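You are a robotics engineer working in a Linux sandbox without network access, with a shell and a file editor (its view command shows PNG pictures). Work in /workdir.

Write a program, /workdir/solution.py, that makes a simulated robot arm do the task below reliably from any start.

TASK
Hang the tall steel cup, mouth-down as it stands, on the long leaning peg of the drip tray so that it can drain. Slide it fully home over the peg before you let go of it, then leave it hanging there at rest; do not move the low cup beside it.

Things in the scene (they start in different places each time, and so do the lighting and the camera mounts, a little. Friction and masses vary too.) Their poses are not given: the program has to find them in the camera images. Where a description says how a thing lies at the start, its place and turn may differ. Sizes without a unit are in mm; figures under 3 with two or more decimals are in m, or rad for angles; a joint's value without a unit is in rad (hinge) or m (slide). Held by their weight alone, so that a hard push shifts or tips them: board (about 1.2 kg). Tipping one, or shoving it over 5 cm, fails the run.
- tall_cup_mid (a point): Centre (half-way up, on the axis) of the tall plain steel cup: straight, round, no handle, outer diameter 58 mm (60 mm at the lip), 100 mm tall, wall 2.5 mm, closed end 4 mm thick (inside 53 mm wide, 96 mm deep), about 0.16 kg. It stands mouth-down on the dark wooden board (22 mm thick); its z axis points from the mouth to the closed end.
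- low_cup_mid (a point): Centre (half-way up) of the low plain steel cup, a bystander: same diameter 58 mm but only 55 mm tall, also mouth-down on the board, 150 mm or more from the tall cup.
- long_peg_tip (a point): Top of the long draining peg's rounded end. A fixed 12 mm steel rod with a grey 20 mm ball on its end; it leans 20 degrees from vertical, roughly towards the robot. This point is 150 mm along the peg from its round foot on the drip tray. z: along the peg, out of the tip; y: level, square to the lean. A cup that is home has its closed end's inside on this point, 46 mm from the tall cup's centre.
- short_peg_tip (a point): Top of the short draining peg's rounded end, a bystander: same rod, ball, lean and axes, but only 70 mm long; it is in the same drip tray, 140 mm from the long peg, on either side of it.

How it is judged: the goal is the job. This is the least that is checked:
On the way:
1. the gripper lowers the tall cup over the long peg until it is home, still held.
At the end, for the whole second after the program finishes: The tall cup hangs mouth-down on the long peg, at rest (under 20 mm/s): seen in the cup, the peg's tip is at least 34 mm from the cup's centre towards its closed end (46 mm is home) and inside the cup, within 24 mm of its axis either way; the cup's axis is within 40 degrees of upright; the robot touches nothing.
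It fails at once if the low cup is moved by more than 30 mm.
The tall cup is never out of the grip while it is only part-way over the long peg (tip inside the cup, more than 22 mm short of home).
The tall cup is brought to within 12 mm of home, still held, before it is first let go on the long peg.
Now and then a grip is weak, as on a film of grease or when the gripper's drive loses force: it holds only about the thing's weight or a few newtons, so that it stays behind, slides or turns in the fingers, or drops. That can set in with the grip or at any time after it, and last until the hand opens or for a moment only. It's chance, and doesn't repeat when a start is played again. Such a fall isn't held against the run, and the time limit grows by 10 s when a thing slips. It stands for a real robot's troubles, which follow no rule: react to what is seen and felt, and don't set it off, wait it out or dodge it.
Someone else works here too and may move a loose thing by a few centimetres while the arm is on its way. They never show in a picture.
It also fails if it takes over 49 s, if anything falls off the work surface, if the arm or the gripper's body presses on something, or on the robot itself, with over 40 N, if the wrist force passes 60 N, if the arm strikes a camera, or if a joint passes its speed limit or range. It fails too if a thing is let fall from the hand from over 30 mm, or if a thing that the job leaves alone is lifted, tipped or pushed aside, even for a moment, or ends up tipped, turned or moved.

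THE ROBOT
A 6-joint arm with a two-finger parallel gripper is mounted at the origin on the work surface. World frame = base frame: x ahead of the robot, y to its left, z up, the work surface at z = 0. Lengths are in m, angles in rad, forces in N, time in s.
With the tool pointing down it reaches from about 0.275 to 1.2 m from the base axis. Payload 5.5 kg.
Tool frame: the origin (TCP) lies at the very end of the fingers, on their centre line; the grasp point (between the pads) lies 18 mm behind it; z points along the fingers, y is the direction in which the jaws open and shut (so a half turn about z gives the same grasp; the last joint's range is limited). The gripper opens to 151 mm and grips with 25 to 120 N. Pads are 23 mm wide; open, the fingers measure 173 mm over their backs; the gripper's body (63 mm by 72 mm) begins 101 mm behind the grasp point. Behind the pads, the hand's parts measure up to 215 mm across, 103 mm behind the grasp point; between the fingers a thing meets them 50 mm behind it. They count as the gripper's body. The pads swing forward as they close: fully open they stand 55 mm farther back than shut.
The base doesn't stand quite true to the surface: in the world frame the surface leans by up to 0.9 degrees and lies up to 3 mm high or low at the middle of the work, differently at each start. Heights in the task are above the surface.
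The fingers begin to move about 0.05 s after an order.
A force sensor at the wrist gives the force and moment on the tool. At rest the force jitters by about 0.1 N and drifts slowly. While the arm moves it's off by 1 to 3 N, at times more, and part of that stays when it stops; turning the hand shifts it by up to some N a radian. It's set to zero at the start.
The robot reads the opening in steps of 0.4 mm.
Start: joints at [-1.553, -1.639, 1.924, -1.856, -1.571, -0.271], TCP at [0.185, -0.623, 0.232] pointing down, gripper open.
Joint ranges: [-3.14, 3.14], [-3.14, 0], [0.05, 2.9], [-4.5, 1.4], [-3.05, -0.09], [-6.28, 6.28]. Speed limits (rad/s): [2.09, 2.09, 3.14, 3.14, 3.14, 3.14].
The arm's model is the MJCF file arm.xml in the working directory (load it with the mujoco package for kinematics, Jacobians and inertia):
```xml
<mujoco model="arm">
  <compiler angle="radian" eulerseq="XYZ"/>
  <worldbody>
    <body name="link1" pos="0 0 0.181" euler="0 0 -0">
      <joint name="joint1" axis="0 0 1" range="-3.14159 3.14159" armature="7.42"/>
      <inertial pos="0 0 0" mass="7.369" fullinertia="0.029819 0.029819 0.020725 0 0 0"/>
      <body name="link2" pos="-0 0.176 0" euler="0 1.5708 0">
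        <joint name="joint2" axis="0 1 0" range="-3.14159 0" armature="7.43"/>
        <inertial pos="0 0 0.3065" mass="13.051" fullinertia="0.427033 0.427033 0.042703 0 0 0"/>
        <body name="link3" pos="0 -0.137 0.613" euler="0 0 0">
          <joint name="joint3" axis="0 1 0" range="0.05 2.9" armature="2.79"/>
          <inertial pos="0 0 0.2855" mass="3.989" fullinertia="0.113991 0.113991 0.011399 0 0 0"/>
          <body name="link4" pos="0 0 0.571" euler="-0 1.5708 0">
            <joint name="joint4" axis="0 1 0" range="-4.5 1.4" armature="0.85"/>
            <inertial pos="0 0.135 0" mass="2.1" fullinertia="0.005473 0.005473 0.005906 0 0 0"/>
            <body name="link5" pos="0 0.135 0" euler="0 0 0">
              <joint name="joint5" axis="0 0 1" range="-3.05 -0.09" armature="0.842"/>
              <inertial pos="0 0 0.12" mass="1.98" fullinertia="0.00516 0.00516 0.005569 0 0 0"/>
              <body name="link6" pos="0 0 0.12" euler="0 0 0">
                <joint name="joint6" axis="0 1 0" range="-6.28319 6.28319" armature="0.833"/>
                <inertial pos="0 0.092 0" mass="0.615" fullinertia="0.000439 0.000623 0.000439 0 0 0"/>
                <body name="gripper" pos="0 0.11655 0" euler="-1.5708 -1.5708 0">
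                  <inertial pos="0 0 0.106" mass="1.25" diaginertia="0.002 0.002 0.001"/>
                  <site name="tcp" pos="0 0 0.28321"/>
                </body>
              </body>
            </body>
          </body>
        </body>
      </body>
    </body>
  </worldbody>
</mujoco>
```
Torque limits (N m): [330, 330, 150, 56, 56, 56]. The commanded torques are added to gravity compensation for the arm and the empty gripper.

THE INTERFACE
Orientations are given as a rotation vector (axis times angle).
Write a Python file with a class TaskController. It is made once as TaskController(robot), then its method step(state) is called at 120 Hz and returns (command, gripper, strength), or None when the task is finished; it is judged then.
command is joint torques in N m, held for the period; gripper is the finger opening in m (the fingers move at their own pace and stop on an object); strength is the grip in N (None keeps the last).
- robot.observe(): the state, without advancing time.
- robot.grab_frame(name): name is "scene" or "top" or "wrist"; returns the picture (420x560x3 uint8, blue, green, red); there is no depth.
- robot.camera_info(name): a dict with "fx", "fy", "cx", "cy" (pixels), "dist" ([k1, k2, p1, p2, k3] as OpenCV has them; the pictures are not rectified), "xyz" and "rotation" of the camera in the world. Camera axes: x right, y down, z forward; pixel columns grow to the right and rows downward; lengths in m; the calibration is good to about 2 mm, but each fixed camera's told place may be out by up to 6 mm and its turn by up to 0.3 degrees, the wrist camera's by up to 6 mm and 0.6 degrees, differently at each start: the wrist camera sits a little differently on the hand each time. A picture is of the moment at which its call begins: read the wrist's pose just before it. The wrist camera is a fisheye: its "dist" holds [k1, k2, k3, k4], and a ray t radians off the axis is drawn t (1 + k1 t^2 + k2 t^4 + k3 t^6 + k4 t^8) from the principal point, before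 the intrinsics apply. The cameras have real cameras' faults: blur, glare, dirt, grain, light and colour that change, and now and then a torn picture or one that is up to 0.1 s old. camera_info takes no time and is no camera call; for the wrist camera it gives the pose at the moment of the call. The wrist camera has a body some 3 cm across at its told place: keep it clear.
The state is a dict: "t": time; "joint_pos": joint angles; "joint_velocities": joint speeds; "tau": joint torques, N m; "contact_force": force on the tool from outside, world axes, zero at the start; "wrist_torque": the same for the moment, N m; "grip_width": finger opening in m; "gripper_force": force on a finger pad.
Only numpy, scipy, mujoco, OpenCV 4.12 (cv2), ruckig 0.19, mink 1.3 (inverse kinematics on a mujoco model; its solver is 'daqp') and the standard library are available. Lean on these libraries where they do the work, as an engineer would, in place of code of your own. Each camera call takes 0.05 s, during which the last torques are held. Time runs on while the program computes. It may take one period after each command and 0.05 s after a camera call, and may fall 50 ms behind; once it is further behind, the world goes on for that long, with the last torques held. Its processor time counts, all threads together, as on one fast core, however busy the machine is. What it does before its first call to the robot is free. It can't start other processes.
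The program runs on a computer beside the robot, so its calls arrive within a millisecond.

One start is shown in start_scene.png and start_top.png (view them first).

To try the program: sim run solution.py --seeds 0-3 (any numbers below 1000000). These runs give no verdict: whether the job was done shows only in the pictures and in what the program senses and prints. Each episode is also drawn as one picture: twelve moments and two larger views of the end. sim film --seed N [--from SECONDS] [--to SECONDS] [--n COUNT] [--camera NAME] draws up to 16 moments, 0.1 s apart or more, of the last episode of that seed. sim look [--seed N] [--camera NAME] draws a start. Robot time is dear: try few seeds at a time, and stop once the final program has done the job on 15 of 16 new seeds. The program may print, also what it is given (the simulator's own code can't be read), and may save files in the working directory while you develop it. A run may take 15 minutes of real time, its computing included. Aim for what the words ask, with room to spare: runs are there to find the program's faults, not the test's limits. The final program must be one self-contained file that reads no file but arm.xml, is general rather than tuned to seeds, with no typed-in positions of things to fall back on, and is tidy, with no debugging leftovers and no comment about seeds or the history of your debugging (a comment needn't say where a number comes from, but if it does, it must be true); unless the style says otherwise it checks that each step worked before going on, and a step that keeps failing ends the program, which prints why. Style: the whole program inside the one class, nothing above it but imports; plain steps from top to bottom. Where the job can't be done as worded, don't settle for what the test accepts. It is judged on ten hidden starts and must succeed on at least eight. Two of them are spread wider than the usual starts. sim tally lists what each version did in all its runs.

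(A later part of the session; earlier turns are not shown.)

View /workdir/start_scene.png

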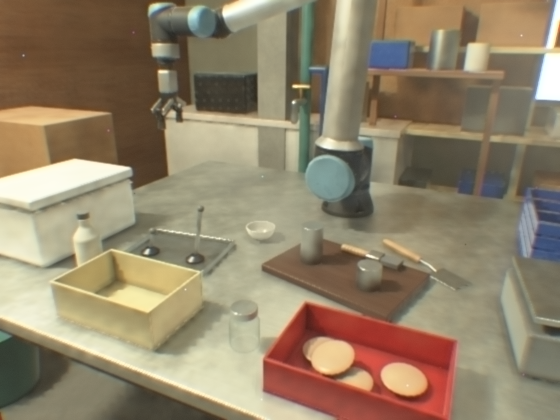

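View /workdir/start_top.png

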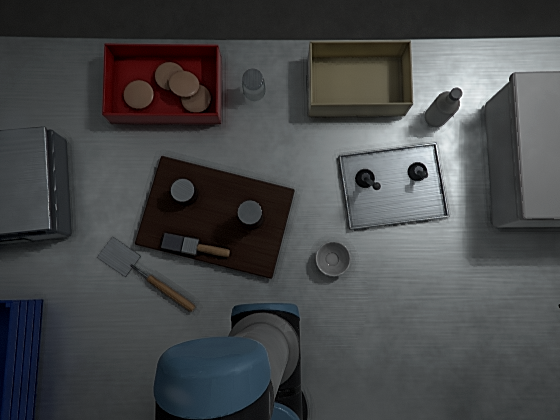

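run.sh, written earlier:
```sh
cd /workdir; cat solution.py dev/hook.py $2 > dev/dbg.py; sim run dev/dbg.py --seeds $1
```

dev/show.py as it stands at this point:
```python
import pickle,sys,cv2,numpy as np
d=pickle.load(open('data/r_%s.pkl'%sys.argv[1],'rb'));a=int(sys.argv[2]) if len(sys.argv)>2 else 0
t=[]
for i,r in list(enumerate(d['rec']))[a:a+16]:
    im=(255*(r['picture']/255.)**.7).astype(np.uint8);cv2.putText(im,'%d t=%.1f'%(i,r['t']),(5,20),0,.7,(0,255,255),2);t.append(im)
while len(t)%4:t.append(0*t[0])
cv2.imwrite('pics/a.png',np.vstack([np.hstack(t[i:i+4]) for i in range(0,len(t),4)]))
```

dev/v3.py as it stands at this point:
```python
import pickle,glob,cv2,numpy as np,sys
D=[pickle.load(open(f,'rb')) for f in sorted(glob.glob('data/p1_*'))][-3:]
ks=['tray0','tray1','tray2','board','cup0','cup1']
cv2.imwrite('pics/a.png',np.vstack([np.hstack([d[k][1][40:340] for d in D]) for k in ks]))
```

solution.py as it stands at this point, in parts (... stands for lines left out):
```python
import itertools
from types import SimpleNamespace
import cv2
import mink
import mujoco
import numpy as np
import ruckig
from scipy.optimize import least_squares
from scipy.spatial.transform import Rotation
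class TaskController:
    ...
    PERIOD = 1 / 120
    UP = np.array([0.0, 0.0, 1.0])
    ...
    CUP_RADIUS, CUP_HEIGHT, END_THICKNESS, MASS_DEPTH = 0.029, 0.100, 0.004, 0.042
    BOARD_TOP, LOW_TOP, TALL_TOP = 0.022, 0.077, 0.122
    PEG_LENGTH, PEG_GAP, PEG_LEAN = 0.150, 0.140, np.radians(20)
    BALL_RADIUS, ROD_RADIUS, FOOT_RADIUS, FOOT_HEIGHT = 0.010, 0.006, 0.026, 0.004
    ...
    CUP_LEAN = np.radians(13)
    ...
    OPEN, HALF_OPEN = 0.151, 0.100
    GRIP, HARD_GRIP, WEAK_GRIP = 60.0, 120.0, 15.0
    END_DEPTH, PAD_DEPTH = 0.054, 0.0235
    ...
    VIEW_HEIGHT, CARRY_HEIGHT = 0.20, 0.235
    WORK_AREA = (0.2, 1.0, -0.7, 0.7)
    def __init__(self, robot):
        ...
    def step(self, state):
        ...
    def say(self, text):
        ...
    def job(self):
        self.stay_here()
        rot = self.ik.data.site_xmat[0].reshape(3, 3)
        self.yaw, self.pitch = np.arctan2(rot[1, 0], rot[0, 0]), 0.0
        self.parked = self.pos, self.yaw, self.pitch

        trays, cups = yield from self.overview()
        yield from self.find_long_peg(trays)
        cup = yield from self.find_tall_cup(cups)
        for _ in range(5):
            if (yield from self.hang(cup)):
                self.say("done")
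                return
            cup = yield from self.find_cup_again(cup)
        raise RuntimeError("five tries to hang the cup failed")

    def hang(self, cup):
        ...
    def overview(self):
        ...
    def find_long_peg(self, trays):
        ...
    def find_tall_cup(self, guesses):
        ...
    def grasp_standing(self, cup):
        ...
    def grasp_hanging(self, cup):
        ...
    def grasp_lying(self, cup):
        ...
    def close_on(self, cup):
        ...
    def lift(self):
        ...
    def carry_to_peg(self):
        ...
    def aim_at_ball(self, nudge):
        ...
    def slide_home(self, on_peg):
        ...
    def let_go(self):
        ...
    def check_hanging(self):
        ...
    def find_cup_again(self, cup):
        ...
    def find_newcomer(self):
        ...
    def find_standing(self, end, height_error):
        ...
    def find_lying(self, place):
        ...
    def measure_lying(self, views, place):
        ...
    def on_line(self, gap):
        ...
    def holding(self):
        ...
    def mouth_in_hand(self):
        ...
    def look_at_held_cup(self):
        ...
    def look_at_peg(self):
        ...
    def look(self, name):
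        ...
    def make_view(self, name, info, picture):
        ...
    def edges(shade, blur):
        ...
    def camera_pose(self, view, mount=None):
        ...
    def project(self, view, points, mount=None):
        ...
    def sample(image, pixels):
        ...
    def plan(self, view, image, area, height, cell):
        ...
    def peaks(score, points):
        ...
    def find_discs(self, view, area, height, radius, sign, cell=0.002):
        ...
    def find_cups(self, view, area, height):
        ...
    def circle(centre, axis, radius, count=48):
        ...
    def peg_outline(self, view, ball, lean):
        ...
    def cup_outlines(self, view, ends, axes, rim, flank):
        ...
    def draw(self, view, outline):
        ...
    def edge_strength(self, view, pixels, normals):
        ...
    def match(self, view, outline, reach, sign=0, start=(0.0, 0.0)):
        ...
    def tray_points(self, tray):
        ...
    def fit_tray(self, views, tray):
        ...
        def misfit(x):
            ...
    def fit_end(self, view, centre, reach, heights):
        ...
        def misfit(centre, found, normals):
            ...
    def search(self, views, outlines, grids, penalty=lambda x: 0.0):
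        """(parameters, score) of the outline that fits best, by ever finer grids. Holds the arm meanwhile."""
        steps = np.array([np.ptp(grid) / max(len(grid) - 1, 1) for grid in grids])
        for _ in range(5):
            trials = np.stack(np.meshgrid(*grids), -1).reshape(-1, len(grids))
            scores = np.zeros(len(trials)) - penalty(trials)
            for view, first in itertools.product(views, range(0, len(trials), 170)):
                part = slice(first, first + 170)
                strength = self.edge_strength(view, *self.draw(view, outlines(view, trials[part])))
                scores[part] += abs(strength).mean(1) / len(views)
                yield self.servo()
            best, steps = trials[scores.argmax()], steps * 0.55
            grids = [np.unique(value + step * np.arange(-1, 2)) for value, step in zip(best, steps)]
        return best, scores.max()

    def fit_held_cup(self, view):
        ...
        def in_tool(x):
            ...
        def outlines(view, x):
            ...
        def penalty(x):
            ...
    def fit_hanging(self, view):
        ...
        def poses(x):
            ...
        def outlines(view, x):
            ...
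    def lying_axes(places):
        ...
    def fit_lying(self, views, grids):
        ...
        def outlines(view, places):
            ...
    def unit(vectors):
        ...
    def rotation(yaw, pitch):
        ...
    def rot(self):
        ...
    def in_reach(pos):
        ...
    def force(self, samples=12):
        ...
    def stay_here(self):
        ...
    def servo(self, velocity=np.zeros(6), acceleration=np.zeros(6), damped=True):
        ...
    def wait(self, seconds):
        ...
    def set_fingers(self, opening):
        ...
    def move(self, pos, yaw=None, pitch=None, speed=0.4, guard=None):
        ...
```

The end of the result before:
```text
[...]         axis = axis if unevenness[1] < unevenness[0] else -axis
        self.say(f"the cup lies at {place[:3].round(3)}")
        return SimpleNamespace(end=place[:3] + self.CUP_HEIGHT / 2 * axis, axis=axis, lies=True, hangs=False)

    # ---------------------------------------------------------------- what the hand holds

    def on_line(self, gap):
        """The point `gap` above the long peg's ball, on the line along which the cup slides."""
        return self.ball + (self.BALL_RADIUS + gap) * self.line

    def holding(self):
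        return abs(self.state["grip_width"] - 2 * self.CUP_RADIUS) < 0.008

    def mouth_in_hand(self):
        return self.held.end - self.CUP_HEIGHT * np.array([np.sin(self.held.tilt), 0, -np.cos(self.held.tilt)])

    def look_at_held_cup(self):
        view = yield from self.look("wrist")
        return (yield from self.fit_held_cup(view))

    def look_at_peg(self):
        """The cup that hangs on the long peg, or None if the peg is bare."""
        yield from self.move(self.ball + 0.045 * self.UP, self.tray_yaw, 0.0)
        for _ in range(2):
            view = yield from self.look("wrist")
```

```bash
cd /workdir; python - <<'E'
s=open('solution.py').read()
a='''        for _ in range(5):
            if (yield from self.hang(cup)):
                self.say("done")
                return
            cup = yield from self.find_cup_again(cup)
'''
b='''        for attempt in range(5):
            if attempt > 0:
                cup = yield from self.find_cup_again(cup)
            if (yield from self.hang(cup)):
                self.say("done")
                return
'''
assert a in s
open('solution.py','w').write(s.replace(a,b))
E
sim run solution.py --seeds 1000-1007 | grep -v "printed:"
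```

```text
seed 1000: ran (23.33 s, 0.13 s of it while the program computed)
  peaks (forces smoothed over 0.04 s; joint_speed as a share of its limit): {'wrist_N': 18.66, 'joint_speed': 0.47}
      5.5 s  long peg's ball at [ 0.591 -0.227  0.14 ]
      7.7 s  tall cup's end at [0.515 0.113 0.113]
     19.1 s  home, felt +8 mm from the expected place
     22.0 s  the cup hangs still, 5 degrees from upright
     22.0 s  done
seed 1001: ran (22.78 s, 0.12 s of it while the program computed)
  peaks (forces smoothed over 0.04 s; joint_speed as a share of its limit): {'wrist_N': 16.76, 'joint_speed': 0.47}
      5.4 s  long peg's ball at [ 0.541 -0.202  0.133]
      7.4 s  tall cup's end at [0.488 0.24  0.122]
     18.5 s  home, felt +3 mm from the expected place
     21.5 s  the cup hangs still, 7 degrees from upright
     21.5 s  done
seed 1002: ran (22.36 s, 0.12 s of it while the program computed)
  peaks (forces smoothed over 0.04 s; joint_speed as a share of its limit): {'wrist_N': 17.89, 'joint_speed': 0.5}
      5.3 s  long peg's ball at [ 0.481 -0.249  0.14 ]
      7.4 s  tall cup's end at [0.5   0.034 0.12 ]
     18.1 s  home, felt +4 mm from the expected place
     21.1 s  the cup hangs still, 6 degrees from upright
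     21.1 s  done
seed 1003: ran (22.52 s, 0.13 s of it while the program computed)
  peaks (forces smoothed over 0.04 s; joint_speed as a share of its limit): {'wrist_N': 11.35, 'joint_speed': 0.49}
      5.4 s  long peg's ball at [ 0.521 -0.228  0.135]
      7.4 s  tall cup's end at [0.578 0.111 0.122]
     18.2 s  home, felt +2 mm from the expected place
     21.2 s  the cup hangs still, 7 degrees from upright
     21.2 s  done
seed 1004: ran (25.04 s, 0.11 s of it while the program computed)
  peaks (forces smoothed over 0.04 s; joint_speed as a share of its limit): {'wrist_N': 17.12, 'joint_speed': 0.47}
      5.7 s  long peg's ball at [ 0.486 -0.204  0.137]
      9.8 s  tall cup's end at [0.455 0.135 0.123]
     20.8 s  home, felt +5 mm from the expected place
     23.7 s  the cup hangs still, 6 degrees from upright
     23.7 s  done
seed 1005: ran (10.59 s, 0.12 s of it while the program computed)
  peaks (forces smoothed over 0.04 s; joint_speed as a share of its limit): {'wrist_N': 2.27, 'joint_speed': 0.5}
      5.5 s  long peg's ball at [ 0.456 -0.139  0.135]
      9.3 s  giving up: the tall cup cannot be found on the board
seed 1006: ran (22.97 s, 0.12 s of it while the program computed)
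  peaks (forces smoothed over 0.04 s; joint_speed as a share of its limit): {'wrist_N': 15.94, 'joint_speed': 0.48}
      5.8 s  long peg's ball at [ 0.568 -0.057  0.135]
      7.8 s  tall cup's end at [0.543 0.195 0.119]
     18.7 s  home, felt +6 mm from the expected place
     21.7 s  the cup hangs still, 7 degrees from upright
     21.7 s  done
seed 1007: ran (22.57 s, 0.12 s of it while the program computed)
  peaks (forces smoothed over 0.04 s; joint_speed as a share of its limit): {'wrist_N': 16.26, 'joint_speed': 0.48}
      5.5 s  long peg's ball at [ 0.452 -0.106  0.135]
      7.4 s  tall cup's end at [0.569 0.135 0.117]
     18.3 s  home, felt +5 mm from the expected place
     21.3 s  the cup hangs still, 6 degrees from upright
     21.3 s  done
seed 1000 drawn, picture: /workdir/pics/film_61_1000.png
seed 1001 drawn, picture: /workdir/pics/film_61_1001.png
seed 1002 drawn, picture: /workdir/pics/film_61_1002.png
seed 1003 drawn, picture: /workdir/pics/film_61_1003.png
seed 1004 drawn, picture: /workdir/pics/film_61_1004.png
seed 1005 drawn, picture: /workdir/pics/film_61_1005.png
seed 1006 drawn, picture: /workdir/pics/film_61_1006.png
seed 1007 drawn, picture: /workdir/pics/film_61_1007.png
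8 run
```

```bash
cd /workdir; cat > dev/f_stop.py <<'E'
Hook=TaskController
class TaskController(Hook):
    def find_tall_cup(s,g):
        print(g); yield from Hook.find_tall_cup(s,g); raise RuntimeError('found')
E
sh dev/run.sh 1004-1005 dev/f_stop.py | tee /tmp/o; python - <<'E'
import re,pickle,cv2,numpy as np,sys
sys.path.insert(0,'.')
from solution import TaskController as T
np.set_printoptions(precision=3,suppress=True,linewidth=160)
s=T(None);rows=[]
for tag in re.findall(r'TAG (\d+)',open('/tmp/o').read()):
    R=pickle.load(open('data/r_%s.pkl'%tag,'rb'))['rec'];R=[R[0]]+R[4:7]
    t=[r['picture'] for r in R]
    while len(t)<4:t.append(0*t[0])
    rows.append(np.hstack(t))
    for r in R[1:]:
        s.mount=r['mount'];v=s.make_view('wrist',r['info'],r['picture']);p=r['pos']
        area=(p[0]+.05-.18,p[0]+.27,p[1]-.3,p[1]+.3);print(tag,p,s.find_cups(v,area,.122))
        for sc,c in s.find_discs(v,area,.122,.029,-1)[:7]:print('    ',round(sc,2),c,s.fit_end(v,c,5,np.arange(-.06,.03,.01)))
cv2.imwrite('pics/a.png',np.vstack(rows))
E
```

View /workdir/pics/a.png

```text
seed 1004: ran (11.07 s, 0.09 s of it while the program computed)
  peaks (forces smoothed over 0.04 s; joint_speed as a share of its limit): {'wrist_N': 2.32, 'joint_speed': 0.47}
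  printed:
      5.6 s  long peg's ball at [ 0.486 -0.204  0.137]
    [array([0.498 , 0.37  , 0.0995]), array([0.456 , 0.13  , 0.0995]), array([0.398 , 0.434 , 0.0995]), array([0.768 , 0.088 , 0.0995]), array([0.35  , 0.234 , 0.0995])]
      9.8 s  tall cup's end at [0.456 0.135 0.123]
      9.8 s  giving up: found
    TAG 574887
seed 1005: ran (10.57 s, 0.1 s of it while the program computed)
  peaks (forces smoothed over 0.04 s; joint_speed as a share of its limit): {'wrist_N': 2.27, 'joint_speed': 0.5}
  printed:
      5.4 s  long peg's ball at [ 0.456 -0.139  0.135]
    [array([0.472 , 0.424 , 0.0995]), array([0.436 , 0.422 , 0.0995])]
      9.3 s  giving up: the tall cup cannot be found on the board
    TAG 607601
seed 1004 drawn, picture: /workdir/pics/film_63_1004.png
seed 1005 drawn, picture: /workdir/pics/film_63_1005.png
2 run
574887 [0.427 0.25  0.22 ] [array([0.505, 0.368, 0.122]), array([0.637, 0.202, 0.122]), array([0.433, 0.426, 0.122]), array([0.425, 0.452, 0.122]), array([0.633, 0.248, 0.122]), array([0.639, 0.174, 0.122]), array([0.545, 0.1  , 0.122]), array([0.629, 0.286, 0.122])]
     0.65 [0.505 0.368 0.122] (array([0.503, 0.387, 0.083]), np.float64(0.9405577857057122))
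     0.46 [0.385 0.334 0.122] (array([0.382, 0.344, 0.113]), np.float64(0.4715339694031267))
     0.43 [0.637 0.202 0.122] (array([0.626, 0.206, 0.153]), np.float64(0.4039395013483806))
     0.43 [0.433 0.426 0.122] (array([0.423, 0.457, 0.055]), np.float64(0.4333774009534596))
     0.41 [0.425 0.452 0.122] (array([0.413, 0.484, 0.06 ]), np.float64(0.38451564267082167))
     0.39 [0.465 0.536 0.122] (array([0.468, 0.511, 0.146]), np.float64(0.4698484707270623))
     0.39 [0.531 0.026 0.122] (array([0.53 , 0.034, 0.12 ]), np.float64(0.44671784852547836))
574887 [0.448 0.37  0.22 ] [array([0.508, 0.384, 0.122]), array([0.39 , 0.366, 0.122]), array([0.552, 0.13 , 0.122]), array([0.44 , 0.452, 0.122]), array([0.564, 0.472, 0.122]), array([0.64 , 0.262, 0.122]), array([0.634, 0.334, 0.122]), array([0.658, 0.266, 0.122]), array([0.402, 0.248, 0.122]), array([0.642, 0.218, 0.122])]
     0.6 [0.508 0.384 0.122] (array([0.504, 0.387, 0.082]), np.float64(0.9251799615534378))
     0.44 [0.514 0.54  0.122] (array([0.514, 0.548, 0.106]), np.float64(0.4083808316682207))
     0.43 [0.39  0.366 0.122] (array([0.384, 0.375, 0.105]), np.float64(0.483704167272255))
     0.39 [0.552 0.13  0.122] (array([0.552, 0.151, 0.155]), np.float64(0.37557206154972134))
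     0.38 [0.44  0.452 0.122] (array([0.429, 0.465, 0.064]), np.float64(0.37961346984420014))
     0.38 [0.564 0.472 0.122] (array([0.568, 0.463, 0.152]), np.float64(0.38682582857139397))
     0.36 [0.64  0.262 0.122] (array([0.627, 0.273, 0.175]), np.float64(0.3665627577123345))
574887 [0.406 0.13  0.22 ] [array([0.456, 0.136, 0.122]), array([0.502, 0.36 , 0.122]), array([0.422, 0.394, 0.122]), array([0.422, 0.416, 0.122]), array([0.622, 0.254, 0.122]), array([0.63 , 0.164, 0.122]), array([0.616, 0.328, 0.122]), array([0.532, 0.072, 0.122])]
     0.88 [0.456 0.136 0.122] (array([0.456, 0.135, 0.123]), np.float64(0.9227915218803323))
     0.57 [0.502 0.36  0.122] (array([0.502, 0.388, 0.08 ]), np.float64(0.773426992265985))
     0.47 [0.38  0.302 0.122] (array([0.379, 0.31 , 0.119]), np.float64(0.47155967084330824))
     0.45 [0.31  0.022 0.122] (array([0.33 , 0.028, 0.166]), np.float64(0.5402038897792054))
     0.45 [0.422 0.394 0.122] (array([0.411, 0.446, 0.055]), np.float64(0.45902425280379294))
     0.42 [ 0.562 -0.104  0.122] (array([ 0.565, -0.132,  0.101]), np.float64(0.44761336321810896))
     0.41 [0.422 0.416 0.122] (array([0.416, 0.448, 0.085]), np.float64(0.42553525004902243))
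607601 [0.404 0.423 0.22 ] [array([0.544, 0.345, 0.122]), array([0.376, 0.367, 0.122]), array([0.504, 0.449, 0.122]), array([0.63 , 0.207, 0.122]), array([0.63 , 0.271, 0.122]), array([0.588, 0.131, 0.122]), array([0.368, 0.339, 0.122]), array([0.622, 0.389, 0.122]), array([0.628, 0.313, 0.122]), array([0.628, 0.347, 0.122])]
     0.62 [0.544 0.345 0.122] (array([0.549, 0.337, 0.082]), np.float64(0.9408329987708864))
     0.51 [0.376 0.367 0.122] (array([0.393, 0.37 , 0.163]), np.float64(0.4707183725326172))
     0.48 [0.504 0.449 0.122] (array([0.5  , 0.458, 0.049]), np.float64(0.46812127298448897))
     0.46 [0.63  0.207 0.122] (array([0.63 , 0.212, 0.123]), np.float64(0.44900154869419984))
     0.44 [0.306 0.575 0.122] (array([0.328, 0.56 , 0.159]), np.float64(0.509840769296412))
     0.41 [0.63  0.271 0.122] (array([0.619, 0.278, 0.15 ]), np.float64(0.46946255021175237))
     0.41 [0.588 0.131 0.122] (array([0.594, 0.113, 0.098]), np.float64(0.6084447031793766))
607601 [0.422 0.424 0.22 ] [array([0.546, 0.344, 0.122]), array([0.382, 0.368, 0.122]), array([0.636, 0.2  , 0.122]), array([0.508, 0.45 , 0.122]), array([0.528, 0.452, 0.122]), array([0.634, 0.272, 0.122]), array([0.374, 0.34 , 0.122]), array([0.626, 0.376, 0.122]), array([0.588, 0.13 , 0.122]), array([0.634, 0.314, 0.122])]
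     0.59 [0.546 0.344 0.122] (array([0.549, 0.337, 0.082]), np.float64(0.9399643158614645))
     0.49 [0.382 0.368 0.122] (array([0.399, 0.376, 0.159]), np.float64(0.4881645296967352))
     0.48 [0.636 0.2   0.122] (array([0.632, 0.209, 0.132]), np.float64(0.45579715805214893))
     0.46 [0.508 0.45  0.122] (array([0.509, 0.459, 0.051]), np.float64(0.47945919213087634))
     0.46 [0.528 0.452 0.122] (array([0.521, 0.459, 0.052]), np.float64(0.42080304461100443))
     0.43 [0.308 0.566 0.122] (array([0.294, 0.577, 0.092]), np.float64(0.5503992640399368))
     0.41 [0.634 0.272 0.122] (array([0.624, 0.28 , 0.15 ]), np.float64(0.46140111977716497))
607601 [0.386 0.422 0.22 ] [array([0.542, 0.344, 0.122]), array([0.372, 0.366, 0.122]), array([0.498, 0.45 , 0.122]), array([0.588, 0.132, 0.122]), array([0.628, 0.196, 0.122]), array([0.622, 0.266, 0.122]), array([0.622, 0.226, 0.122]), array([0.616, 0.394, 0.122]), array([0.622, 0.312, 0.122])]
     0.67 [0.542 0.344 0.122] (array([0.549, 0.337, 0.081]), np.float64(0.9400986220292339))
     0.51 [0.372 0.366 0.122] (array([0.385, 0.375, 0.153]), np.float64(0.47869264284290175))
     0.47 [0.498 0.45  0.122] (array([0.498, 0.458, 0.044]), np.float64(0.4472907510559551))
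     0.47 [0.588 0.132 0.122] (array([0.595, 0.114, 0.099]), np.float64(0.659001185874855))
     0.4 [0.31  0.39  0.122] (array([0.296, 0.393, 0.078]), np.float64(0.420676217834458))
     0.4 [0.628 0.196 0.122] (array([0.626, 0.205, 0.123]), np.float64(0.44438300131924974))
     0.39 [0.622 0.266 0.122] (array([0.617, 0.273, 0.141]), np.float64(0.4842773587474684))
```

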